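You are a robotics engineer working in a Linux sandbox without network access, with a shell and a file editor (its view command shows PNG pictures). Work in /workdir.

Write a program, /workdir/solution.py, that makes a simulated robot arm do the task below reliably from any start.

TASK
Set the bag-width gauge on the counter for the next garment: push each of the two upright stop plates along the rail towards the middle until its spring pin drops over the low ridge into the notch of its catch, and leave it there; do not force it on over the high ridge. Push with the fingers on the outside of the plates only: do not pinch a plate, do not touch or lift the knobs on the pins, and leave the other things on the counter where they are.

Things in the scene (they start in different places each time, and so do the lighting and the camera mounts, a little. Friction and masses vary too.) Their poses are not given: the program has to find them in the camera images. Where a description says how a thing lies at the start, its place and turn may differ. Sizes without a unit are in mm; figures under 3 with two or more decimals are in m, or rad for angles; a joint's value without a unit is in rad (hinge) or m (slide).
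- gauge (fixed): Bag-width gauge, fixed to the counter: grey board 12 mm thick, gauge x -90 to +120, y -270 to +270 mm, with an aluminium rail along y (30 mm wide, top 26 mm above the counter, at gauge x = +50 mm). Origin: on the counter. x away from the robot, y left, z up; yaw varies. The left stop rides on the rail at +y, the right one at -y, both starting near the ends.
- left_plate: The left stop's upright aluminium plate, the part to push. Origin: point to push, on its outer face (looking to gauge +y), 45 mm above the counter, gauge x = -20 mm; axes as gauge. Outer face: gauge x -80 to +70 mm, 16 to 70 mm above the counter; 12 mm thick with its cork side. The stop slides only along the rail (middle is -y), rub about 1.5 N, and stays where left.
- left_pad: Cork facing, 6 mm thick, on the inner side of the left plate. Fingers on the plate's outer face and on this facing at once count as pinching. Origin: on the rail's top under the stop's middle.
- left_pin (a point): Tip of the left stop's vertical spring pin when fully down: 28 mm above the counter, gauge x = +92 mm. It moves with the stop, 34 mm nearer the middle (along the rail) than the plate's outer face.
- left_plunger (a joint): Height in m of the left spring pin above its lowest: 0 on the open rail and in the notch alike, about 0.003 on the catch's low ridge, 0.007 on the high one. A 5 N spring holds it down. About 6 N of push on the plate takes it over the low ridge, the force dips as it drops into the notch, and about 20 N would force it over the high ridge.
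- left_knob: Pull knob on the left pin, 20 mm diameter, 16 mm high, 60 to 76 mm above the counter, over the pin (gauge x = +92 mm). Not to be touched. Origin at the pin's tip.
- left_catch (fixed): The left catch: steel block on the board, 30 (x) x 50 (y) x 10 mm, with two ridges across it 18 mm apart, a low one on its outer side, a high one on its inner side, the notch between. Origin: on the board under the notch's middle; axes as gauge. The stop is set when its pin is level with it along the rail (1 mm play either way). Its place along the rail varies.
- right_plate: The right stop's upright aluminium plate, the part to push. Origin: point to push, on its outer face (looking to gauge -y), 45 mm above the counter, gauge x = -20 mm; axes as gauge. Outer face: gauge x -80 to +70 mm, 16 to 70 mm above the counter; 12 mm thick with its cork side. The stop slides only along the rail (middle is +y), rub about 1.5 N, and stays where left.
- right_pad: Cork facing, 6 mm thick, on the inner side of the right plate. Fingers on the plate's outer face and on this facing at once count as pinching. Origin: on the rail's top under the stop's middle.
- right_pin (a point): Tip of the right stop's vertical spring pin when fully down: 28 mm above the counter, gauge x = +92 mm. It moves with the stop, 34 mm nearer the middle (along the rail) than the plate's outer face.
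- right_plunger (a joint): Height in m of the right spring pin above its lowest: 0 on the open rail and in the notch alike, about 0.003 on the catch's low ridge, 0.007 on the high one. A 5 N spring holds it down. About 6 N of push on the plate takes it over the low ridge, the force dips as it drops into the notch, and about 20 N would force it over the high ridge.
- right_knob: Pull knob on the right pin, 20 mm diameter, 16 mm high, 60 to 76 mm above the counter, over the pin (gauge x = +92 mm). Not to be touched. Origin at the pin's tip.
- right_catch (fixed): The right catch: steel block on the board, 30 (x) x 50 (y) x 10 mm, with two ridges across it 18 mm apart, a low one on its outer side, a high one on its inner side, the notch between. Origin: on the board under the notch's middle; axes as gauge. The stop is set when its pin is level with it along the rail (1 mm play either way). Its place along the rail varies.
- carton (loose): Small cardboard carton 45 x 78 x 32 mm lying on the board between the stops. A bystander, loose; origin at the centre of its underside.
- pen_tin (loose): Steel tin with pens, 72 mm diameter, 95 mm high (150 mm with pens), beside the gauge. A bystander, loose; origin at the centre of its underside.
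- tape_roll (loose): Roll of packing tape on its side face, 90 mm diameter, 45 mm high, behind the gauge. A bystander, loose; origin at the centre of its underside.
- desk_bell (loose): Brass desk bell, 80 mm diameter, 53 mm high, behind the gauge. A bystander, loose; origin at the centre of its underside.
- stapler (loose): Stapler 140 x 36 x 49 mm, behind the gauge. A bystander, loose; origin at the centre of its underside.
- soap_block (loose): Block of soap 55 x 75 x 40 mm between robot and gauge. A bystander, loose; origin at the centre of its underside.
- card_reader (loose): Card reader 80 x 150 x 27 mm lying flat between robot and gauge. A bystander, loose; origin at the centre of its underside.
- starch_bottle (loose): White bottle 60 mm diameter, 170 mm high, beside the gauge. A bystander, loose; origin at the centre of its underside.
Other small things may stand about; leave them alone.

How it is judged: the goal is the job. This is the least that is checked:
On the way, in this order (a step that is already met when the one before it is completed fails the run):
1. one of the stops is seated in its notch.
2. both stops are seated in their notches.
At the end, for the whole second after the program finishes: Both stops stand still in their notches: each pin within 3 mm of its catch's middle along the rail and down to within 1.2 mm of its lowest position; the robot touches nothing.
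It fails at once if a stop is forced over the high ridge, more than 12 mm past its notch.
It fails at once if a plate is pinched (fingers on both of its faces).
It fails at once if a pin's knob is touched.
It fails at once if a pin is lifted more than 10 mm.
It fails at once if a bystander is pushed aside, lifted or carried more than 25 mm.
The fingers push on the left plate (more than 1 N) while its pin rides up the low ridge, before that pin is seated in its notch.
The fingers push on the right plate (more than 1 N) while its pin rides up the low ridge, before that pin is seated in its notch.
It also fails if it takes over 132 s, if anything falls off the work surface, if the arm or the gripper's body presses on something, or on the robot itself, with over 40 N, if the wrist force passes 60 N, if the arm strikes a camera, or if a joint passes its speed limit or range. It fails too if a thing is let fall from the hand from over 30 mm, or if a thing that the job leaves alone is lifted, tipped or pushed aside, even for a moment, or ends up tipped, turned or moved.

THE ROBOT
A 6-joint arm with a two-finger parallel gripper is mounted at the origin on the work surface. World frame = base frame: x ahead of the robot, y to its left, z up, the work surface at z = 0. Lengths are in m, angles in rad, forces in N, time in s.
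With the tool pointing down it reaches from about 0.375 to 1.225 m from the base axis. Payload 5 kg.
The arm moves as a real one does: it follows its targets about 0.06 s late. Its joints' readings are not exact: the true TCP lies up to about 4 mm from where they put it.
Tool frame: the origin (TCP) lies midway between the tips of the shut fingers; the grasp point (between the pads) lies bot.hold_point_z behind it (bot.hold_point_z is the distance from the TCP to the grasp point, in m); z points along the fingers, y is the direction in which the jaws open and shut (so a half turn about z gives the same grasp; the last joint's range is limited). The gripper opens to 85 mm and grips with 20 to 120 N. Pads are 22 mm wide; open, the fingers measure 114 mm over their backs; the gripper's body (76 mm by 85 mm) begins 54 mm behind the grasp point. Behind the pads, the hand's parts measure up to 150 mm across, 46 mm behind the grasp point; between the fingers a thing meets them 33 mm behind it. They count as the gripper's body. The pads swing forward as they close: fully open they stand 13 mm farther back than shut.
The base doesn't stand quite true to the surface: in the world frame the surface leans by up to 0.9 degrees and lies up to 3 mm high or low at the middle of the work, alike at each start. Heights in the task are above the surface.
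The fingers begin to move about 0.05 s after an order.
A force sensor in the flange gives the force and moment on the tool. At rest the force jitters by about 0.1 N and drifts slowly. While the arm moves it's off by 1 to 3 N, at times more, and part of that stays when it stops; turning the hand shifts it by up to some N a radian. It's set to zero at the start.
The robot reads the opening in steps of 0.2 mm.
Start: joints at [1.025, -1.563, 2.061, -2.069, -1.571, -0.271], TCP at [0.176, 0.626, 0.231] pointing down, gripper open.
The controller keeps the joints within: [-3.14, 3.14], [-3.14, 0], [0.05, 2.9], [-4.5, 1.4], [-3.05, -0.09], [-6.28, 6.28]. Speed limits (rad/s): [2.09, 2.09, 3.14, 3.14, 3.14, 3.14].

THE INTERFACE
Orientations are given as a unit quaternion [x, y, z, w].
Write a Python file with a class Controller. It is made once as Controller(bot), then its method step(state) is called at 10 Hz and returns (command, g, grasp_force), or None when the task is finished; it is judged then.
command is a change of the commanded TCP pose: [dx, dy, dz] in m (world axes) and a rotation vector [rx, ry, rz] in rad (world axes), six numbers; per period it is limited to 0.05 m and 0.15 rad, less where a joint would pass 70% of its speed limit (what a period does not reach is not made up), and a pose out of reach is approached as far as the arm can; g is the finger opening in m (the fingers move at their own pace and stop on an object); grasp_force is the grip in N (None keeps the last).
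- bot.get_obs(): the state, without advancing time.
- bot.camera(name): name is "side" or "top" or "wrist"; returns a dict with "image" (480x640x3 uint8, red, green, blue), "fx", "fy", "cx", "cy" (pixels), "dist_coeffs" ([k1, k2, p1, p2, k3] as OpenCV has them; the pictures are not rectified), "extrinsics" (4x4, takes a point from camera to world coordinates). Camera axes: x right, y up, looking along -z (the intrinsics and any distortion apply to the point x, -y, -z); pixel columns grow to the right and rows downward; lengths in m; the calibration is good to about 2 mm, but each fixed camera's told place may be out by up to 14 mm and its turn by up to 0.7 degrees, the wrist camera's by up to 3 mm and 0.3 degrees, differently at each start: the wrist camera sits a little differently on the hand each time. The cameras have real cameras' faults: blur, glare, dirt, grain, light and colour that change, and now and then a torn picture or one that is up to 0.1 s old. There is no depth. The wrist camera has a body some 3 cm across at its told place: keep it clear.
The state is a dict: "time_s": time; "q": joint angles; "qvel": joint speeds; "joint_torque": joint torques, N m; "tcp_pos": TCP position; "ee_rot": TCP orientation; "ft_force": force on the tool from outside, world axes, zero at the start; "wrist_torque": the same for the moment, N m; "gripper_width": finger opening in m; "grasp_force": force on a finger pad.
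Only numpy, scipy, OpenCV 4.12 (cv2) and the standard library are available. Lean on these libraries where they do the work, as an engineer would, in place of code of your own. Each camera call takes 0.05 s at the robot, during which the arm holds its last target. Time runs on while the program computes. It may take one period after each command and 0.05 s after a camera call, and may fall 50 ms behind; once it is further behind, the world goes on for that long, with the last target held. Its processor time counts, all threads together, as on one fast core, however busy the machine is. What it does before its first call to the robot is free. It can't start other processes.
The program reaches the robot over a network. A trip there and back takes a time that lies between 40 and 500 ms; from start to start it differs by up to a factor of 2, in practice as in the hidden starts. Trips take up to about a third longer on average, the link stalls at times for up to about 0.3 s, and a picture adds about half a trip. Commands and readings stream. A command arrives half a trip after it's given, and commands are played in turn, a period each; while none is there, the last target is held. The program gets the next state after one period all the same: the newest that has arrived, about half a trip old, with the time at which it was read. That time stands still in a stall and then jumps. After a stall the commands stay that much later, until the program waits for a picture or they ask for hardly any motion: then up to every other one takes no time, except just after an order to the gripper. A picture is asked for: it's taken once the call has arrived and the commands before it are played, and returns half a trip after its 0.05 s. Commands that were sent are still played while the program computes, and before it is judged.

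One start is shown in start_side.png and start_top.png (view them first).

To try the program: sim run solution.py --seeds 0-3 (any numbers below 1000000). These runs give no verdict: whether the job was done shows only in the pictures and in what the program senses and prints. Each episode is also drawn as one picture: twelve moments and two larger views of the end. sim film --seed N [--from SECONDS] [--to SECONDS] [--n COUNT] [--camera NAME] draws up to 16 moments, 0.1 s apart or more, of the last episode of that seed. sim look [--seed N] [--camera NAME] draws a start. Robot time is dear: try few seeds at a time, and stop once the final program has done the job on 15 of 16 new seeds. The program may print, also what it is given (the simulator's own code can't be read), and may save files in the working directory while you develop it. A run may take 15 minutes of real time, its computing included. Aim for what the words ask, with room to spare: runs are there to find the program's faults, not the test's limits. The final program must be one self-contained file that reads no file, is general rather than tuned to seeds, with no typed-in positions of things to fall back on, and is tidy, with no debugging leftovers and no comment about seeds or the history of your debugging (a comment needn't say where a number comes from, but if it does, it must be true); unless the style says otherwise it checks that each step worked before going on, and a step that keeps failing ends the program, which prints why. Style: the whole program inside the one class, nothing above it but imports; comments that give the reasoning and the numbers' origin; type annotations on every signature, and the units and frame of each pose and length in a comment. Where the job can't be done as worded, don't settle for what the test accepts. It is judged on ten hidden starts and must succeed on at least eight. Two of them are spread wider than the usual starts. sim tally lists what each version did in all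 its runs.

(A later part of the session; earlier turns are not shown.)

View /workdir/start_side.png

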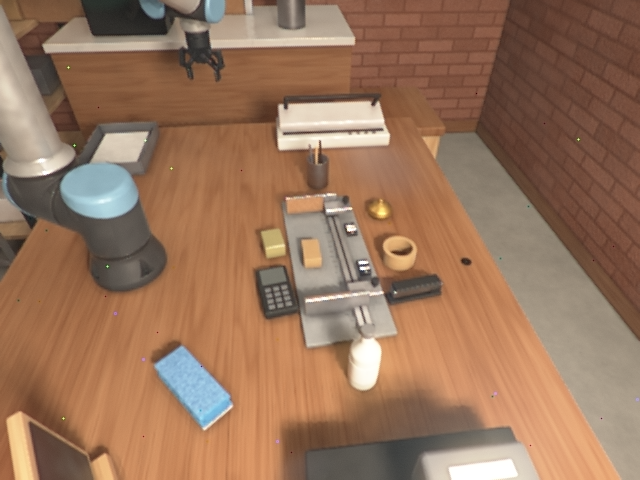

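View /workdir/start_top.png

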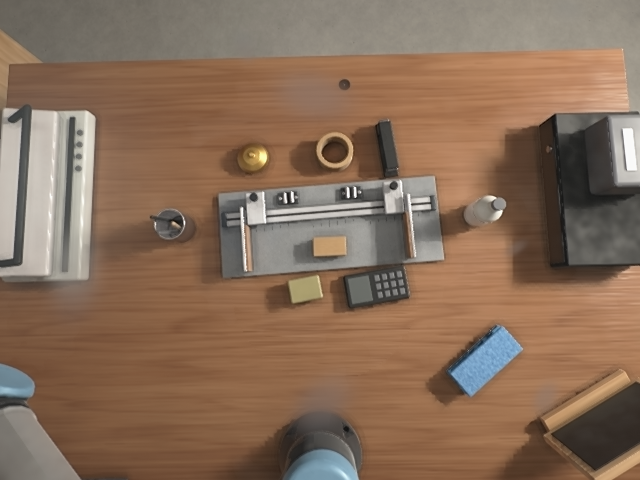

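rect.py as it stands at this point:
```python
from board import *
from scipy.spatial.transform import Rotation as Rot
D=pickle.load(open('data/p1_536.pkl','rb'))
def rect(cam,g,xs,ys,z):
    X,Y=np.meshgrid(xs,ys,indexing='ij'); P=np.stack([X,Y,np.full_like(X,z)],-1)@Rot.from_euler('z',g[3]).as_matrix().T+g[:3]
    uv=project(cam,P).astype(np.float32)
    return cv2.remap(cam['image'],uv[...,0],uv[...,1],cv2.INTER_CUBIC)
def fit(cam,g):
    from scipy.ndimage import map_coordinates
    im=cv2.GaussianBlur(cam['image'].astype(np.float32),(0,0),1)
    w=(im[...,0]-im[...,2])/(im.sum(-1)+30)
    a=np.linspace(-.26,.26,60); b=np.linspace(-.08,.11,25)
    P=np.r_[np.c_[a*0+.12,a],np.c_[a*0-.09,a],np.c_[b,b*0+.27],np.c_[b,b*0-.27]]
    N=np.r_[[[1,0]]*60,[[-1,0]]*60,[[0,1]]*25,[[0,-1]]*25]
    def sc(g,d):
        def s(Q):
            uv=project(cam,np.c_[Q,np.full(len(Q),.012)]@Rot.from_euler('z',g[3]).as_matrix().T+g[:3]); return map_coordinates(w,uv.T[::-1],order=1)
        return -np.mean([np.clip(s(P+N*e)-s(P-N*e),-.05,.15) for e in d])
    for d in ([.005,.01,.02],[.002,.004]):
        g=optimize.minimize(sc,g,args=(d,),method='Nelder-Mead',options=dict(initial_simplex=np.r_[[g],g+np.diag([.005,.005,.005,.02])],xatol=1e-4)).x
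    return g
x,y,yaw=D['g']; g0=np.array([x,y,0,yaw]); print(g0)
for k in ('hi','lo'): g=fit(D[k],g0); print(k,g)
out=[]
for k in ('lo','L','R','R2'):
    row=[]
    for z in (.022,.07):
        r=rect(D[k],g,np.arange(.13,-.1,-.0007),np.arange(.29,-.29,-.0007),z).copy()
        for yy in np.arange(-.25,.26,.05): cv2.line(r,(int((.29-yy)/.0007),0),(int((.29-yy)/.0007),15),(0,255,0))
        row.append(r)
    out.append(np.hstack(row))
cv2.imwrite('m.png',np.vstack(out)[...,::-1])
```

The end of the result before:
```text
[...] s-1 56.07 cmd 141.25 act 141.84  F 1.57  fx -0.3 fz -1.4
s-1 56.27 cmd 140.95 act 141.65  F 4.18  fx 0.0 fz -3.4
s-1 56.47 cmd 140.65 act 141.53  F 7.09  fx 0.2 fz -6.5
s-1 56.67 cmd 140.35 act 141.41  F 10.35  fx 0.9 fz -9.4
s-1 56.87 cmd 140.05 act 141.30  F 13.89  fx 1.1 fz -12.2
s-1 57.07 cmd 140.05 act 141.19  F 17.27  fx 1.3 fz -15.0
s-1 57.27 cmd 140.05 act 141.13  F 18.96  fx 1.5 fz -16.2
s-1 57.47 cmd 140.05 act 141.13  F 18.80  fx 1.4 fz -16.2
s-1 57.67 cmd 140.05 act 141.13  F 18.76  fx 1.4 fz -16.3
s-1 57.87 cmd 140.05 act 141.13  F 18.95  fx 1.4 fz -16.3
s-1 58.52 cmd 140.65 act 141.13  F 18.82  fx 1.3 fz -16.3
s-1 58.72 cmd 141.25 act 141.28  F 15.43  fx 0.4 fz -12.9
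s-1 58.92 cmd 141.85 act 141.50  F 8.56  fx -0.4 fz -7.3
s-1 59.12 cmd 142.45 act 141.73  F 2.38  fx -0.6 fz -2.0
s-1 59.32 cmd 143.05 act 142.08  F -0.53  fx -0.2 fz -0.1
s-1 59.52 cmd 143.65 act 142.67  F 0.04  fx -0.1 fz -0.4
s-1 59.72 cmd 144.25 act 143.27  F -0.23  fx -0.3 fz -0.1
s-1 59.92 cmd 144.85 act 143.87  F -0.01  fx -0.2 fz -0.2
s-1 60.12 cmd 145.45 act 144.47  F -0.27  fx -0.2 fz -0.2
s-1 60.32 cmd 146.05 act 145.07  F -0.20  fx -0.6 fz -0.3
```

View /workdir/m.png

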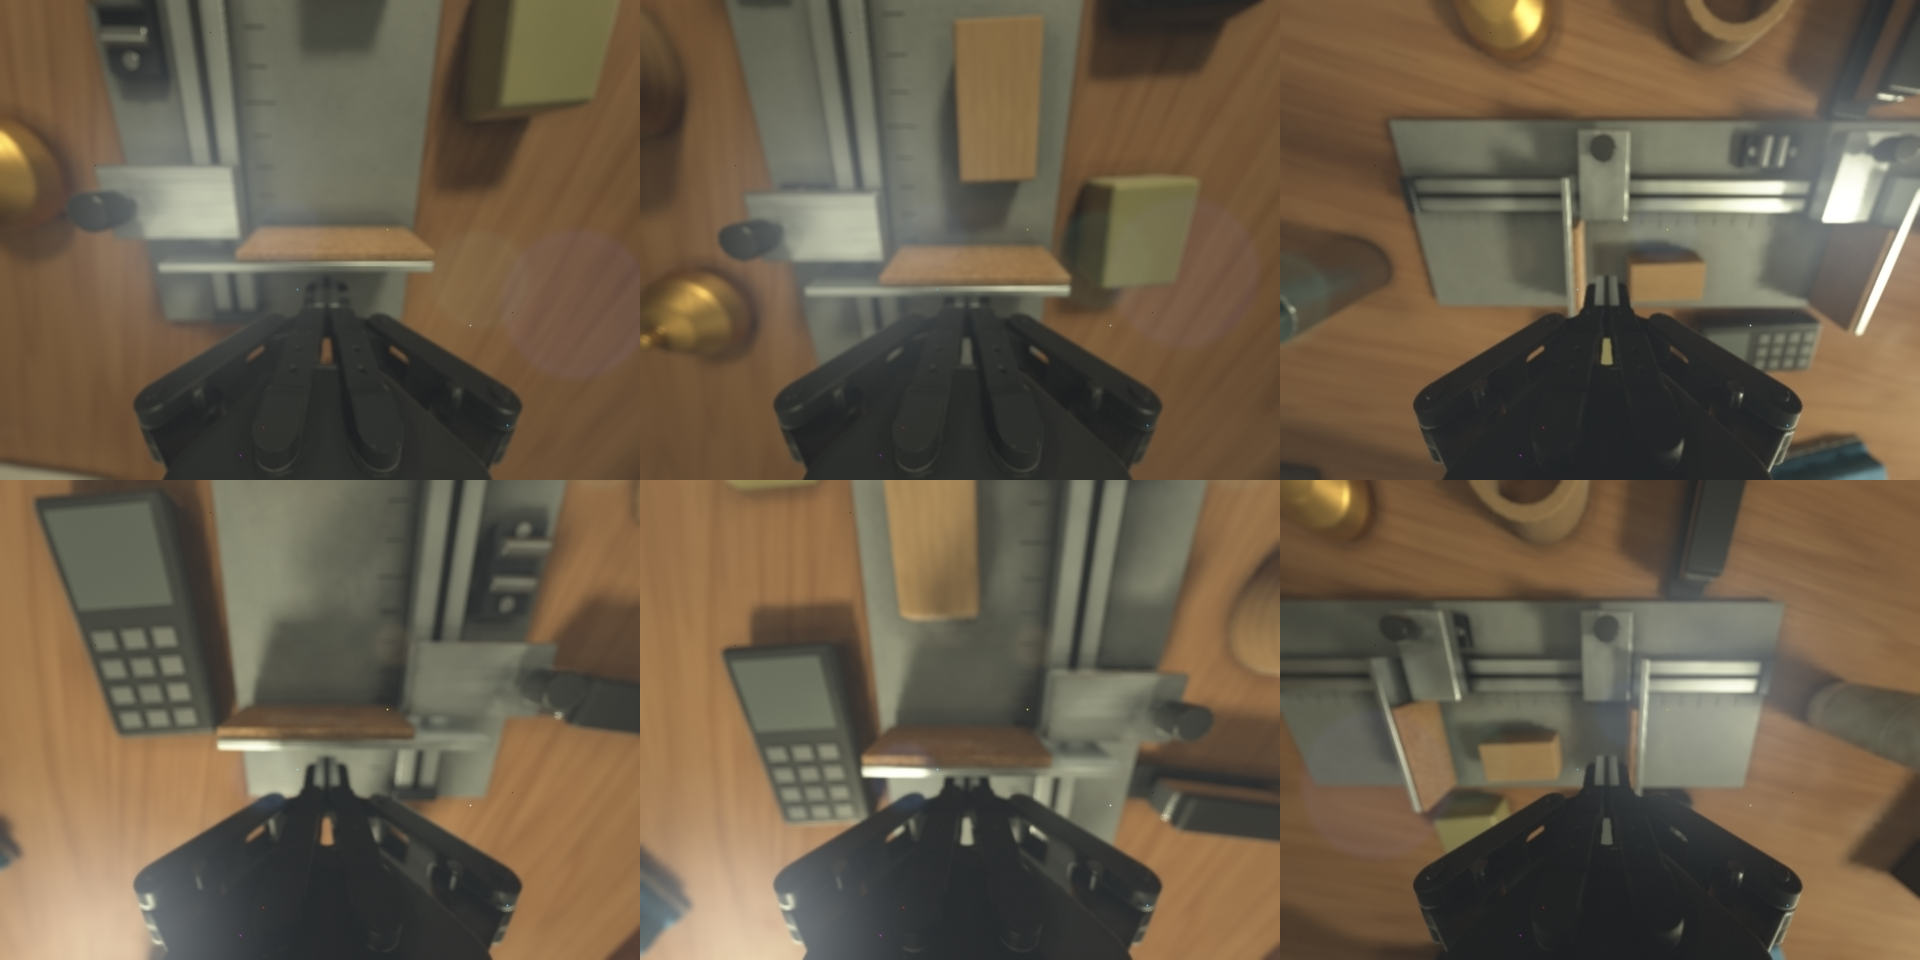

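```bash
cd /workdir; cat > solution.py <<'E'
from typing import Any, Generator, Iterator, Optional

import cv2
import numpy as np
from scipy import ndimage, optimize
from scipy.spatial.transform import Rotation


class Controller:
    """Seats both stops of the bag-width gauge by pushing with the shut fingers.

    The top camera finds the board; the wrist camera refines its pose and finds each stop and
    catch to a few mm. The notch itself is found by feel: low ridge, dip, then a light touch on
    the high ridge. Readings arrive late and the arm is stiff, so a force threshold alone would
    act too late; every push therefore limits its "lead", the distance by which the commanded
    position may run ahead of the last position read.

    Units are m, rad, N and s. Frames: "world" is the robot's base frame; "gauge" is the task's
    gauge frame. `side` is +1 for the left stop and -1 for the right. A "station" is a distance
    along the rail from the gauge's middle (side * gauge y), so pushing makes it smaller.
    The hand always points down; its "heading" is the world yaw of the tool's x axis, which is
    the side that carries the wrist camera.

    The job is written as generators that yield one command per period.
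    """

    PERIOD = 0.1  # s
    GRIP = 40.0  # N, holds the empty fingers shut
    TRIES = 3  # per picture and per stop

    # Geometry from the task description (m, gauge frame).
    BOARD_X = (-0.090, 0.120)
    BOARD_END = 0.270
    BOARD_Z = 0.012
    PIN_X = 0.092
    KNOB_Z = 0.076
    KNOB_RADIUS = 0.010
    CATCH_Z = 0.022
    PLATE_TOP_Z = 0.070
    PUSH_X = -0.020
    PUSH_Z = 0.045
    PIN_TO_CORK = 0.028  # the outer face is 34 mm from the pin, the aluminium 6 mm thick
    PIN_TO_TCP = 0.045  # while pushing: 34 mm plus half of the pads' 22 mm width

    # Heights of the TCP (m above the counter).
    TRAVEL_Z = 0.250  # 80 mm over the bottle; the wrist camera sees the whole board
    HOVER_Z = 0.120  # 44 mm over the knobs, with the gripper's body higher than the bottle

    # Measured in a slow trial push: the high ridge is met 15.4 mm after the force starts to rise
    # on the low one. The notch's middle lies its 1 mm of play short of that.
    RIDGE_TO_NOTCH = 0.0144  # m along the rail
    RIDGE_RISE = 2.5  # N over the rub; the task's 6 N is 4.5 N over it, noise about 0.3 N
    WALL_FORCE = 3.5  # N: over twice the rub, far below the 20 N that forces the high ridge
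    JAM_FORCE = 14.0  # N: more than the low ridge needs, less than the high one
    SIGHT_ERROR = 0.005  # m, allowance along the rail for the wrist camera's mount and blur
    APPROACH_GAP = 0.013  # m between pads and plate on the way down

    def __init__(self, bot: Any) -> None:
        self.bot = bot
        self.state: dict = bot.get_obs()
        self.target = np.array(self.state["tcp_pos"], float)  # commanded TCP (m, world)
        self.heading = self.read_heading()  # commanded heading (rad, world)
        self.gauge = np.zeros(4)  # gauge origin x, y, z (m, world) and yaw (rad), once found
        self.force_zero = np.zeros(3)  # sensor reading with the hand free (N, world)
        self.job = self.run()

    def step(self, state: dict) -> Optional[tuple[np.ndarray, float, float]]:
        self.state = state
        command = next(self.job, None)
        return None if command is None else (command, 0.0, self.GRIP)

    # ------------------------------------------------------------------ the job

    def run(self) -> Iterator[np.ndarray]:
        """Find the gauge and seat the stops in turn; on failure say why and stop."""
        try:
            self.gauge = self.observe("top", self.find_board)
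            yield from self.move_over(0.0, self.TRAVEL_Z)
            self.gauge = self.observe("wrist", self.fit_board)
            yield from self.move_over(0.0, self.HOVER_Z)
            for side, name in ((1, "left"), (-1, "right")):
                yield from self.seat_stop(side, name)
            print("Both stops are seated.")
        except RuntimeError as error:
            print(f"Stopped: {error}")

    def seat_stop(self, side: int, name: str) -> Iterator[np.ndarray]:
        """Push one stop until both the force and the camera say that it is in its notch."""
        # From over the middle of this half of the rail, stop and catch are both in view.
        yield from self.move_over(side * self.BOARD_END / 2, self.HOVER_Z)
        pin = self.observe("wrist", self.find_pin, side)  # station (m)
        notch = self.observe("wrist", self.find_catch, side, pin)  # station (m)
        for _ in range(self.TRIES):
            felt = True
            try:
                yield from self.lower_behind_plate(side, pin)
                yield from self.push_into_notch(side, pin, notch)
            except RuntimeError as error:
                felt = False
                print(f"{name} stop: {error}")
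            yield from self.withdraw(side)
            yield from self.move_over(side * notch, self.HOVER_Z)
            pin = self.observe("wrist", self.find_pin, side)
            print(f"{name} stop: pin seen {1e3 * (pin - notch):+.1f} mm short of the notch")
            if felt and abs(pin - notch) < self.SIGHT_ERROR:
                return
            if pin < notch - self.SIGHT_ERROR:
                raise RuntimeError(f"the {name} stop is past its notch and can't be pushed back")
        raise RuntimeError(f"the {name} stop did not seat in {self.TRIES} pushes")

    def lower_behind_plate(self, side: int, pin: float) -> Iterator[np.ndarray]:
        """Bring the fingers down outside the plate whose pin is at station `pin` (m).

        The pads' flat edges face the plate, so the bulging finger links don't meet it, and the
        camera faces the middle, away from the tall things beside the gauge.
        """
        y = side * (pin + self.PIN_TO_TCP + self.APPROACH_GAP)  # m, gauge
        turn = -side * np.pi / 2
        yield from self.move_over(y, self.HOVER_Z, turn)
        yield from self.zero_force()
        yield from self.move_over(y, self.PUSH_Z, turn, speed=0.06, max_force=self.JAM_FORCE)
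        yield from self.zero_force()

    def push_into_notch(self, side: int, pin: float, notch: float) -> Iterator[np.ndarray]:
        """Push the plate home; `pin` and `notch` are stations (m) as the camera saw them."""
        end = notch + self.PIN_TO_TCP  # TCP station (m) with the stop seated
        doubt = self.SIGHT_ERROR  # m, how far off `end` may be
        # Only an interrupted push can have left the pin on or beyond the low ridge.
        if pin - notch > self.RIDGE_TO_NOTCH - self.SIGHT_ERROR / 2:
            ridge = yield from self.feel_low_ridge(side, end + self.RIDGE_TO_NOTCH)
            end, doubt = ridge - self.RIDGE_TO_NOTCH, 0.001
        yield from self.cross_low_ridge(side, end + doubt)
        yield from self.touch_high_ridge(side, end - doubt - 0.002)

    def feel_low_ridge(self, side: int, expected: float) -> Generator[np.ndarray, None, float]:
        """Slide the stop until the force rises; return the TCP station (m) at which it did.

        The rise is located by the position read with it, so the link's delay doesn't matter.
        The 10 mm lead is less than the way from ridge to notch: even a ridge met earlier than
        `expected` (TCP station, m) is noticed before the high one can be reached.
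        """
        margin = 2 * self.SIGHT_ERROR
        forces = [0.0]  # N, one per fresh reading
        before = self.station(side)  # m, at the previous fresh reading
        read_at = self.state["time_s"]
        for _ in self.periods(40.0):
            if self.state["time_s"] > read_at:
                read_at = self.state["time_s"]
                here, force = self.station(side), self.resistance(side)
                # The running median follows the sensor's drift; the floor of 1.5 N (the task's
                # rub) keeps the first touch of the plate from passing for the ridge.
                if force > max(np.median(forces[-12:]), 1.5) + self.RIDGE_RISE:
                    print(f"low ridge felt {1e3 * (expected - here):+.1f} mm beyond its seen place")
                    return (before + here) / 2
                if here < expected - margin + 0.001:
                    break
                forces.append(force)
                before = here
            # 4 mm/s near the ridge gives a reading every 0.4 mm.
            near = self.station(side, self.target) < expected + margin
            yield self.advance(side, expected - margin, 0.004 if near else 0.020, lead=0.010)
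        raise RuntimeError("no low ridge felt where the catch was seen")

    def cross_low_ridge(self, side: int, goal: float) -> Iterator[np.ndarray]:
        """Push on to TCP station `goal` (m), just short of the notch, where the force must dip."""
        for _ in self.periods(15.0):
            force = self.resistance(side)
            if force > self.JAM_FORCE:
                raise RuntimeError(f"jammed with {force:.1f} N before the notch")
            if self.station(side) < goal + 0.0003 and force < self.WALL_FORCE:
                return
            yield self.advance(side, goal, 0.005, lead=0.005)
        raise RuntimeError("the force did not dip after the low ridge")

    def touch_high_ridge(self, side: int, limit: float) -> Iterator[np.ndarray]:
        """Creep until the notch's far wall is felt, at most to TCP station `limit` (m).

        In the trial push the arm gave way by 1 mm per 21 N, so a lead of 0.4 mm keeps the force
        to about 8 N however late the readings come: too little to lift the pin on the high ridge.
        """
        for _ in self.periods(20.0):
            if self.resistance(side) > self.WALL_FORCE:
                return
            if self.station(side) < limit + 0.0003:
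                break
            yield self.advance(side, limit, 0.001, lead=0.0004)
        raise RuntimeError("no high ridge felt behind the notch")

    def withdraw(self, side: int) -> Iterator[np.ndarray]:
        """Back 5 mm off the plate, so as not to drag on it, and rise straight up."""
        place = self.state["tcp_pos"] - 0.005 * self.inward(side)  # m, world
        yield from self.glide(place, self.heading, 0.02)
        place[2] = self.gauge[2] + self.HOVER_Z
        yield from self.glide(place, self.heading, 0.10)

    # ------------------------------------------------------------------ motion and touch

    def periods(self, seconds: float) -> range:
        return range(round(seconds / self.PERIOD))

    def command(self, place: np.ndarray, heading: float) -> np.ndarray:
        """The command that takes the target to `place` (m, world) and `heading` (rad)."""
        change = np.r_[place - self.target, 0.0, 0.0, heading - self.heading]
        self.target, self.heading = place.copy(), heading
        return change

    def advance(self, side: int, goal: float, speed: float, lead: float) -> np.ndarray:
        """One period's push at `speed` (m/s) towards TCP station `goal` (m), within `lead` (m)."""
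        room = self.station(side, self.target) - max(goal, self.station(side) - lead)
        stride = np.clip(room, 0.0, speed * self.PERIOD)
        return self.command(self.target + stride * self.inward(side), self.heading)

    def glide(self, place: np.ndarray, heading: float, speed: float) -> Iterator[np.ndarray]:
        """Ease in a line to `place` (m, world) and `heading` (rad), peaking at `speed` (m/s).

        Turns peak at 1.1 rad/s, under the controller's cap of 0.15 rad a period, so that no
        command is clipped and `target` stays the controller's own.
        """
        start, start_heading = self.target, self.heading
        way, turn = place - start, heading - start_heading
        seconds = np.pi / 2 * max(np.linalg.norm(way) / speed, abs(turn) / 1.1)
        for phase in np.linspace(0.0, np.pi, int(seconds / self.PERIOD) + 3)[1:]:
            share = (1 - np.cos(phase)) / 2
            yield self.command(start + share * way, start_heading + share * turn)

    def move_over(self, y: float, z: float, turn: float = 0.0, speed: float = 0.25,
                  max_force: float = np.inf) -> Iterator[np.ndarray]:
        """Take the TCP to (PUSH_X, y, z) (m, gauge), headed `turn` (rad) from gauge x; settle."""
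        place = self.to_world(np.array([self.PUSH_X, y, z]), self.gauge)
        for command in self.glide(place, self.gauge[3] + turn, speed):
            yield command
            if np.linalg.norm(self.state["ft_force"] - self.force_zero) > max_force:
                raise RuntimeError("the hand met something on its way")
        for _ in self.periods(4.0):
            yield np.zeros(6)
            if (np.linalg.norm(self.state["tcp_pos"] - place) < 0.0005
                    and np.abs(self.state["qvel"]).max() < 0.01):
                return
        raise RuntimeError("the arm did not reach its target")

    def zero_force(self) -> Iterator[np.ndarray]:
        """Take the sensor's zero afresh, as moving and turning the hand shift it."""
        readings = []
        for _ in self.periods(0.4):
            yield np.zeros(6)
            readings.append(self.state["ft_force"])
        self.force_zero = np.mean(readings, axis=0)

    def read_heading(self) -> float:
        """The hand's heading (rad, world) as read."""
        x_axis = Rotation.from_quat(self.state["ee_rot"]).apply([1.0, 0.0, 0.0])
        return float(np.arctan2(x_axis[1], x_axis[0]))

    def inward(self, side: int) -> np.ndarray:
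        """Unit vector (world) in which this side's stop is pushed."""
        return side * np.array([np.sin(self.gauge[3]), -np.cos(self.gauge[3]), 0.0])

    def station(self, side: int, place: Optional[np.ndarray] = None) -> float:
        """Station (m) of `place` (m, world), by default of the TCP as last read."""
        place = self.state["tcp_pos"] if place is None else place
        return float((self.gauge[:3] - place) @ self.inward(side))

    def resistance(self, side: int) -> float:
        """Force (N) with which the plate resists the push."""
        return float((self.force_zero - self.state["ft_force"]) @ self.inward(side))

    # ------------------------------------------------------------------ vision

    def observe(self, camera: str, finder: Any, *args: float) -> Any:
        """Run `finder` on a picture; take another if it fails, as a picture may be spoilt."""
        for tries_left in reversed(range(self.TRIES)):
            try:
                return finder(self.bot.camera(camera), *args)
            except RuntimeError:
                if not tries_left:
                    raise

    def find_board(self, shot: dict) -> np.ndarray:
        """Gauge pose (as `gauge`) to about 15 mm: the board-sized outline that is greyest inside."""
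        cell = 0.004  # m
        xs, ys = np.arange(0.2, 1.0, cell), np.arange(-0.6, 0.6, cell)  # m, world, before the robot
        warmth = self.rectify(self.warmth(shot), shot, np.zeros(4), xs, ys, self.BOARD_Z)
        span = np.arange(-85, 86) * cell  # m, holds the board at any yaw
        dx, dy = np.meshgrid(span, span, indexing="ij")
        best, pose = 0.0, np.zeros(4)
        for yaw in np.radians(np.arange(-45.0, 45.1, 1.5)):
            x, y = dx * np.cos(yaw) + dy * np.sin(yaw), dy * np.cos(yaw) - dx * np.sin(yaw)
            outside = np.max([self.BOARD_X[0] - x, x - self.BOARD_X[1], abs(y) - self.BOARD_END], 0)
            # Mean of a 16 mm band outside the outline less that of one inside it.
            band = np.clip(outside / cell, -1, 1) * (abs(outside) < 0.016)
            kernel = band / np.where(band > 0, band[band > 0].sum(), -band[band < 0].sum())
            response = cv2.filter2D(warmth, -1, kernel, borderType=cv2.BORDER_REPLICATE)
            _, score, _, (column, row) = cv2.minMaxLoc(response)
            if score > best:
                best, pose = score, np.array([xs[row], ys[column], 0.0, yaw])
        if best < 0.05:  # the board scored 0.10 or more in trial pictures
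            raise RuntimeError("the gauge is not to be seen from the top camera")
        return pose

    def fit_board(self, shot: dict) -> np.ndarray:
        """Gauge pose (as `gauge`) with the board's outline laid on its edges in a wrist picture."""
        warmth = self.warmth(shot)
        (near, far), end = self.BOARD_X, self.BOARD_END
        corners = np.array([[near, -end], [far, -end], [far, end], [near, end]])  # m, gauge
        edges = zip(corners, np.roll(corners, -1, axis=0))
        outline = np.vstack([np.linspace(a, b, 42)[1:-1] for a, b in edges])
        outline = np.c_[outline, np.full(len(outline), self.BOARD_Z)]
        normals = np.repeat([[0, -1, 0], [1, 0, 0], [0, 1, 0], [-1, 0, 0]], 40, axis=0)

        def cost(pose: np.ndarray, reaches: list[float]) -> float:
            """Minus the step in warmth across the outline, sampled `reaches` (m) to either side."""
            offsets = np.multiply.outer(reaches, normals)
            points = self.to_world(outline + np.array([offsets, -offsets]), pose)
            u, v = np.moveaxis(self.project(shot, points), -1, 0)
            outer, inner = ndimage.map_coordinates(warmth, [v, u], order=1, mode="nearest")
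            # Clipped, so that a few strongly coloured things can't outvote the rest.
            return -float(np.clip(outer - inner, -0.05, 0.15).mean())

        pose = self.gauge
        for reaches in ([0.006, 0.012, 0.024], [0.002, 0.004]):  # coarse, then fine
            simplex = np.vstack([pose, pose + np.diag([0.006, 0.006, 0.006, 0.02])])
            fit = optimize.minimize(cost, pose, args=(reaches,), method="Nelder-Mead",
                                    options={"initial_simplex": simplex, "xatol": 2e-4})
            pose = fit.x
        # Counter, joint readings and camera mount may be off by 3 + 4 + 3 mm in height.
        if -fit.fun < 0.025 or abs(pose[2]) > 0.015:
            raise RuntimeError("the board's outline does not fit the wrist picture")
        return pose

    def find_pin(self, shot: dict, side: int) -> float:
        """Station (m) of a stop's pin, from its dark knob, confirmed by the edge of its cork."""
        x, s = np.mgrid[-14:15, -14:15] * 1e-3  # m about the knob's axis
        knob = np.hypot(x, s) > self.KNOB_RADIUS
        stations = np.arange(0.0, self.BOARD_END, 1e-3)
        knob_score = self.match_on_pin_line(shot, side, knob, self.KNOB_Z, stations)
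        # Going outwards over the plate's top, warm cork gives way to grey aluminium. Only the
        # strip of gauge x between the fingers' image and the rail is used.
        strip = self.rectify(self.warmth(shot), shot, self.gauge, np.arange(-0.035, 0.015, 1e-3),
                             side * (stations + self.PIN_TO_CORK), self.PLATE_TOP_Z)
        cork_score = -ndimage.gaussian_filter1d(np.median(strip, axis=0), 1.5, order=1)  # per mm
        cork_nearby = ndimage.maximum_filter1d(cork_score, 9)  # within 4 mm
        best = int(np.argmax(np.maximum(knob_score, 0) * np.clip(cork_nearby, 0, 0.015)))
        if knob_score[best] < 0.4 or cork_nearby[best] < 0.004:
            raise RuntimeError("no stop with knob and cork is to be seen on the rail")
        return float(stations[best])

    def find_catch(self, shot: dict, side: int, pin: float) -> float:
        """Station (m) of the notch, which lies inward of the stop with its pin at station `pin`."""
        x, s = np.abs(np.mgrid[-19:20, -30:31]) * 1e-3  # m about the catch's middle
        block = (x <= 0.015) & (s <= 0.025)
        # As the pictures show it: a dark block with two light ridges and two light screw heads.
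        ridges = (x <= 0.013) & (abs(s - 0.009) <= 0.0035)
        screws = np.hypot(x, s - 0.019) <= 0.0035
        stations = np.arange(0.02, pin - 0.03, 1e-3)
        if not stations.size:
            raise RuntimeError("the stop was seen in the middle of the rail, with no catch ahead")
        score = self.match_on_pin_line(shot, side, ~block | ridges | screws, self.CATCH_Z, stations)
        if score.max() < 0.35:
            raise RuntimeError("no catch is to be seen ahead of the stop")
        return float(stations[score.argmax()])

    def match_on_pin_line(self, shot: dict, side: int, light: np.ndarray, z: float,
                          stations: np.ndarray) -> np.ndarray:
        """Correlation with the pattern `light` at each of `stations` (m, 1 mm apart).

        The pattern has 1 mm cells, gauge x by station, and lies at height `z` (m, gauge). It may
        be up to 6 mm off the line that the pins run on.
        """
        rows, columns = light.shape[0] // 2 + 6, light.shape[1] // 2
        xs = self.PIN_X + np.arange(-rows, rows + 1) * 1e-3
        ys = side * (stations[0] + np.arange(-columns, len(stations) + columns) * 1e-3)
        grey = cv2.cvtColor(shot["image"], cv2.COLOR_RGB2GRAY).astype(np.float32)
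        # The logarithm keeps highlights on the metal from dominating.
        view = self.rectify(np.log(grey + 10), shot, self.gauge, xs, ys, z)
        pattern = cv2.GaussianBlur(light.astype(np.float32), (0, 0), 1.5)
        return cv2.matchTemplate(view, pattern, cv2.TM_CCOEFF_NORMED).max(axis=0)

    @staticmethod
    def warmth(shot: dict) -> np.ndarray:
        """Red less blue over brightness: high on wood and cork, low on grey, in light or shade."""
        image = cv2.GaussianBlur(shot["image"].astype(np.float32), (0, 0), 1.0)
        return (image[..., 0] - image[..., 2]) / (image.sum(axis=2) + 30)

    def rectify(self, image: np.ndarray, shot: dict, frame: np.ndarray, xs: np.ndarray,
                ys: np.ndarray, z: float) -> np.ndarray:
        """`image` sampled on the level grid `xs` (rows) by `ys` at `z` (m, in the pose `frame`)."""
        grid = np.stack(np.broadcast_arrays(xs[:, None], ys[None, :], z), axis=-1)
        pixels = self.project(shot, self.to_world(grid, frame)).astype(np.float32)
        return cv2.remap(image, pixels, None, cv2.INTER_LINEAR, borderMode=cv2.BORDER_REPLICATE)

    @staticmethod
    def to_world(points: np.ndarray, frame: np.ndarray) -> np.ndarray:
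        """World coordinates (m) of `points` (m), given in `frame`: x, y, z (m, world), yaw (rad)."""
        return points @ Rotation.from_euler("z", frame[3]).as_matrix().T + frame[:3]

    @staticmethod
    def project(shot: dict, points: np.ndarray) -> np.ndarray:
        """Pixels (column, row) of `points` (m, world)."""
        pose = np.asarray(shot["extrinsics"])
        local = (points.reshape(-1, 3) - pose[:3, 3]) @ pose[:3, :3] * [1, -1, -1]  # OpenCV's axes
        matrix = np.array([[shot["fx"], 0, shot["cx"]], [0, shot["fy"], shot["cy"]], [0, 0, 1]])
        pixels, _ = cv2.projectPoints(local, np.zeros(3), np.zeros(3), matrix,
                                      np.asarray(shot["dist_coeffs"], float))
        return pixels.reshape(*points.shape[:-1], 2)
E
cat > devtail.py <<'E'

import pickle, os
Base = Controller
class Controller(Base):
    def __init__(s, bot):
        s.L=[]; s.S=[]; s.tag=''; s.side=0
        super().__init__(bot)
    def observe(s,camera,finder,*args):
        def f(shot,*a):
            rec=dict(shot=shot,name=finder.__name__,args=a,gauge=s.gauge.copy(),res=None); s.S.append(rec)
            try: rec['res']=finder(shot,*a)
            except RuntimeError as e: print('  retake',e); raise
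            print('  %.1f'%s.state['time_s'],finder.__name__,np.round(rec['res'],4)); return rec['res']
        return super().observe(camera,f,*args)
    def step(s,st):
        r=super().step(st)
        g=s.job; names=[]
        while g is not None and getattr(g,'gi_frame',None) is not None: names.append(g.gi_code.co_name); g=g.gi_yieldfrom
        s.L.append((st,s.target.copy(),names,s.force_zero.copy()))
        if r is None:
            n=len([f for f in os.listdir('data') if f.startswith('r')])
            fn='data/r%03d_%d.pkl'%(n,int(s.gauge[0]*1e5)); print(fn)
            pickle.dump(dict(L=s.L,S=s.S,gauge=s.gauge),open(fn,'wb'))
        return r
E
cat solution.py devtail.py > dev.py; sim run dev.py --seeds 0-3
```

```text
seed 0: ran (81.24 s, 0.22 s of it while the program computed)
  peaks (forces smoothed over 0.04 s; joint_speed as a share of its limit): {'wrist_N': 7.56, 'joint_speed': 0.37}
  printed:
      0.0 find_board [ 0.556   0.06    0.     -0.1047]
      5.3 fit_board [ 0.552   0.0644  0.0077 -0.0856]
      8.6 find_pin 0.176
      8.6 find_catch 0.09
    left stop: no low ridge felt where the catch was seen
      29.1 find_pin 0.095
    left stop: pin seen +5.0 mm short of the notch
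      52.0 find_pin 0.09
    left stop: pin seen -0.0 mm short of the notch
      54.5 find_pin 0.192
      54.5 find_catch 0.087
    low ridge felt -0.9 mm beyond its seen place
      79.3 find_pin 0.086
    right stop: pin seen -1.0 mm short of the notch
    Both stops are seated.
    data/r003_55195.pkl
seed 1: ran (8.84 s, 0.24 s of it while the program computed)
  peaks (forces smoothed over 0.04 s; joint_speed as a share of its limit): {'wrist_N': 0.31, 'joint_speed': 0.27}
  printed:
      0.0 find_board [ 0.536  -0.052   0.     -0.1309]
      retake the board's outline does not fit the wrist picture
      retake the board's outline does not fit the wrist picture
      retake the board's outline does not fit the wrist picture
    Stopped: the board's outline does not fit the wrist picture
    data/r000_53600.pkl
seed 2: ran (59.53 s, 0.24 s of it while the program computed)
  peaks (forces smoothed over 0.04 s; joint_speed as a share of its limit): {'wrist_N': 10.05, 'joint_speed': 0.36}
  printed:
      0.0 find_board [0.536  0.008  0.     0.2618]
      5.6 fit_board [0.5281 0.0037 0.0057 0.2649]
      8.7 find_pin 0.162
      8.7 find_catch 0.061
    low ridge felt -2.7 mm beyond its seen place
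      32.8 find_pin 0.063
    left stop: pin seen +2.0 mm short of the notch
      35.1 find_pin 0.16
      35.1 find_catch 0.098
    low ridge felt +0.2 mm beyond its seen place
      57.6 find_pin 0.096
    right stop: pin seen -2.0 mm short of the notch
    Both stops are seated.
    data/r002_52812.pkl
seed 3: ran (59.32 s, 0.23 s of it while the program computed)
  peaks (forces smoothed over 0.04 s; joint_speed as a share of its limit): {'wrist_N': 10.16, 'joint_speed': 0.37}
  printed:
      0.0 find_board [ 0.544  -0.04    0.      0.2094]
      5.7 fit_board [ 0.5456 -0.0297  0.0077  0.2106]
      8.9 find_pin 0.179
      8.9 find_catch 0.082
    low ridge felt -0.8 mm beyond its seen place
      33.0 find_pin 0.084
    left stop: pin seen +2.0 mm short of the notch
      35.3 find_pin 0.158
      35.3 find_catch 0.099
    low ridge felt -1.1 mm beyond its seen place
      57.4 find_pin 0.097
    right stop: pin seen -2.0 mm short of the notch
    Both stops are seated.
    data/r001_54555.pkl
seed 0 drawn, picture: /workdir/pics/film_8_0.png
seed 1 drawn, picture: /workdir/pics/film_8_1.png
seed 2 drawn, picture: /workdir/pics/film_8_2.png
seed 3 drawn, picture: /workdir/pics/film_8_3.png
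4 run
```

```bash
cd /workdir; cat > plot.py <<'E'
import pickle,sys,glob,numpy as np,cv2
rows=[]
for fn in sys.argv[1:]:
    D=pickle.load(open(fn,'rb')); g=D['gauge']; ey=np.array([-np.sin(g[3]),np.cos(g[3]),0]); row=[]
    for side in (1,-1):
        im=np.full((220,800,3),255,np.uint8)
        X=lambda s:int((0.27-s)/0.18*800); Y=lambda f:int(180-f*14)
        for f in (0,2,4,6,8,10): cv2.line(im,(0,Y(f)),(800,Y(f)),(200,200,200)); cv2.putText(im,str(f),(0,Y(f)),0,.35,(0,0,0))
        for s in np.arange(.09,.27,.02): cv2.putText(im,'%d'%round(s*1e3),(X(s)-10,215),0,.35,(0,0,0))
        cv2.putText(im,fn+' %d'%side,(30,15),0,.5,(0,0,0))
        for st,t,n,z in D['L']:
            s=side*(st['tcp_pos']-g[:3])@ey
            if 'push_into_notch' in n and s>0:
                c={'feel_low_ridge':(255,0,0),'cross_low_ridge':(0,150,0),'touch_high_ridge':(0,0,255)}.get(n[-1],(0,0,0))
                cv2.circle(im,(X(s),Y(side*(st['ft_force']-z)@ey)),2,c,-1)
        row.append(im)
    rows.append(np.hstack(row))
cv2.imwrite('m.png',np.vstack(rows))
E
python3 plot.py data/r00[123]*; cat > shots.py <<'E'
import pickle,sys,numpy as np,cv2
from solution import Controller as C
c=C.__new__(C); out=[]
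for fn in sys.argv[1:]:
    D=pickle.load(open(fn,'rb'))
    r=[r for r in D['S'] if r['name']=='fit_board'][0]
    im=r['shot']['image'][...,::-1].copy()
    for g,col in ((r['gauge'],(0,0,255)),(r['res'],(0,255,0))):
        if g is None: continue
        P=np.array([[-.09,-.27,.012],[.12,-.27,.012],[.12,.27,.012],[-.09,.27,.012]])
        for p in c.project(r['shot'],c.to_world(P,g)): cv2.circle(im,tuple(p.round().astype(int)),2,col,-1)
    w=cv2.cvtColor(np.clip(c.warmth(r['shot'])*700+40,0,255).astype(np.uint8),cv2.COLOR_GRAY2BGR)
    out.append(np.vstack([im[60:330,80:560],w[60:330,80:560]]))
cv2.imwrite('m2.png',np.hstack(out))
E
python3 shots.py data/r00*
```

View /workdir/m.png

View /workdir/m2.png

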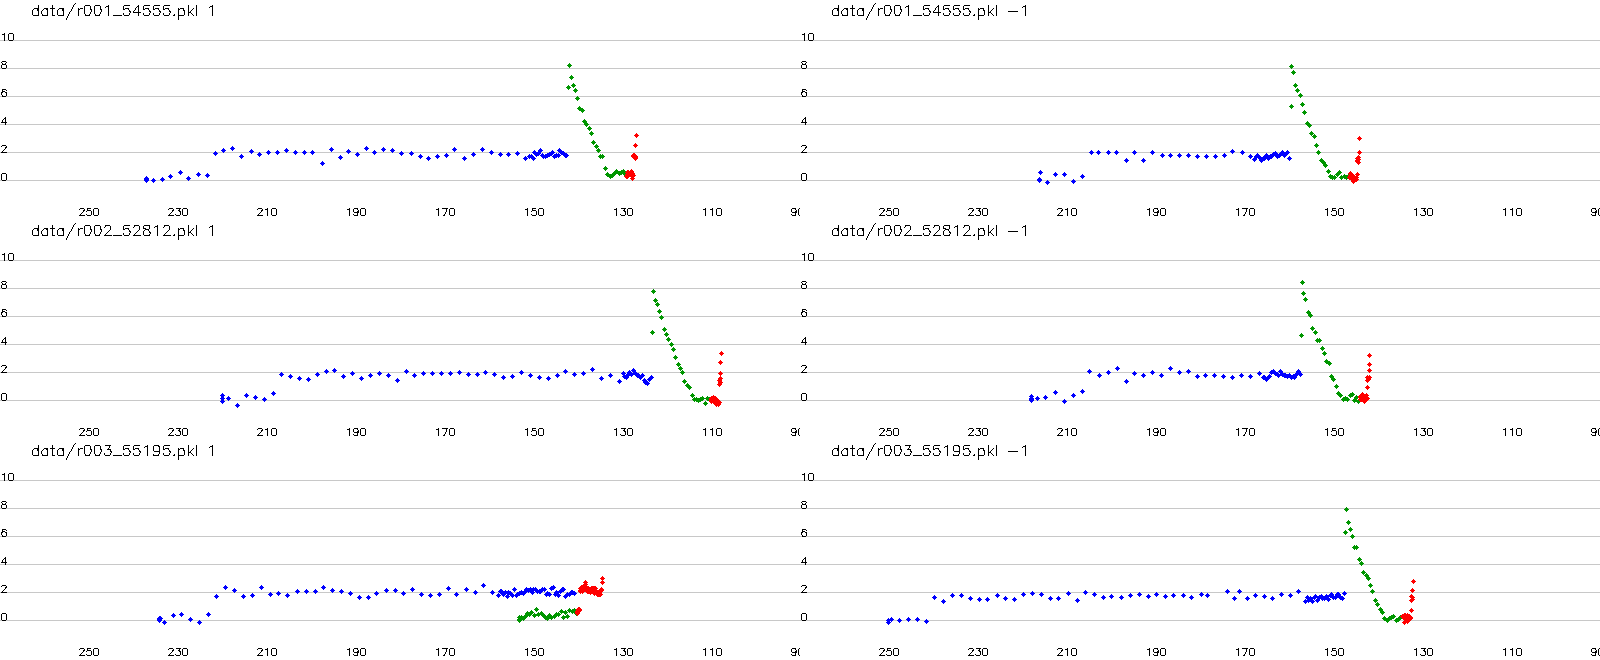

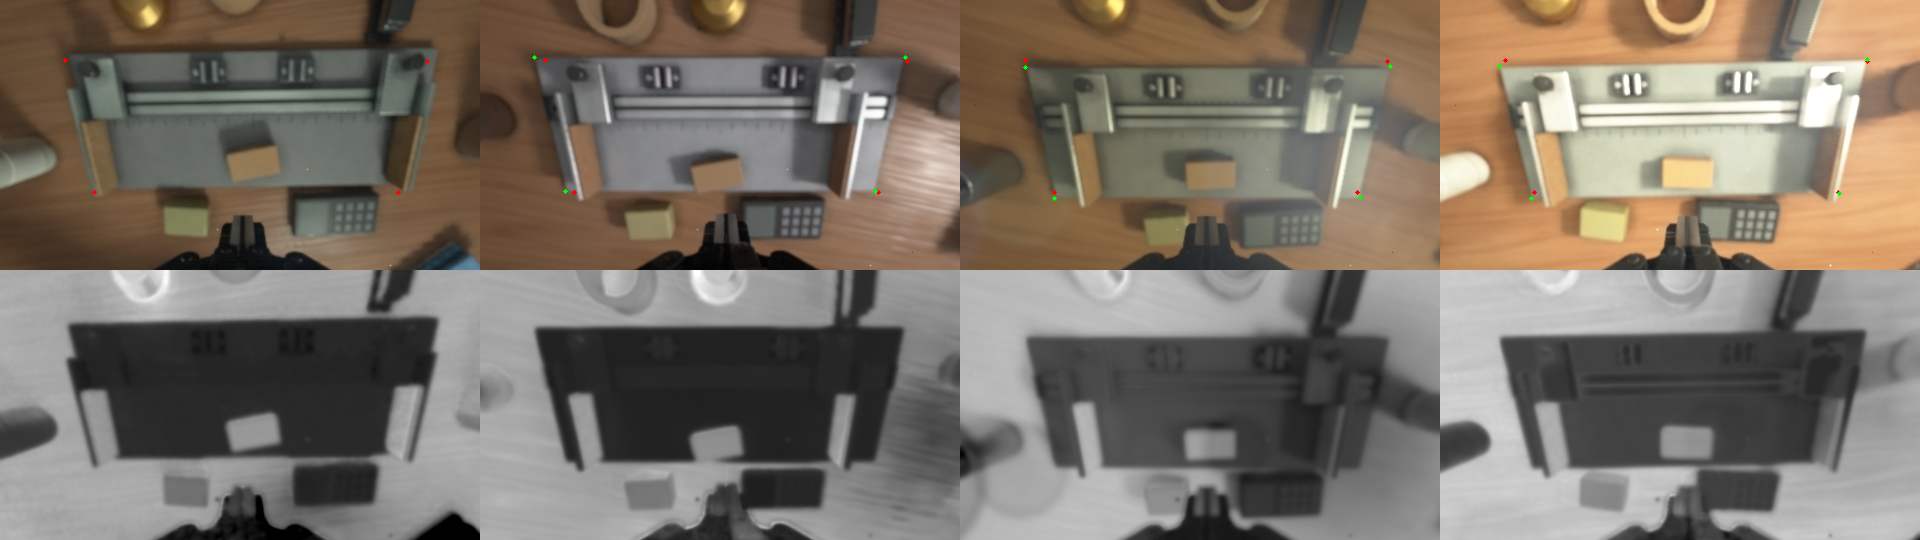

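```bash
cd /workdir; cat > catches.py <<'E'
import pickle,sys,numpy as np,cv2
from solution import Controller as C
c=C.__new__(C); out=[]
for fn in sys.argv[1:]:
    D=pickle.load(open(fn,'rb')); row=[]
    for r in D['S']:
        if r['name']!='find_catch' or r['res'] is None: continue
        c.gauge=r['gauge']; side=r['args'][0]
        im=c.rectify(r['shot']['image'],r['shot'],c.gauge,np.arange(.125,.06,-.0003),side*np.arange(0.0,.24,.0003),.022)[...,::-1].copy()
        x=int(r['res']/.0003); cv2.line(im,(x,0),(x,30),(0,255,0),2); row.append(im)
    if len(row)==2: out.append(np.hstack(row))
cv2.imwrite('m.png',np.vstack(out))
E
python3 catches.py data/r00*
```

View /workdir/m.png

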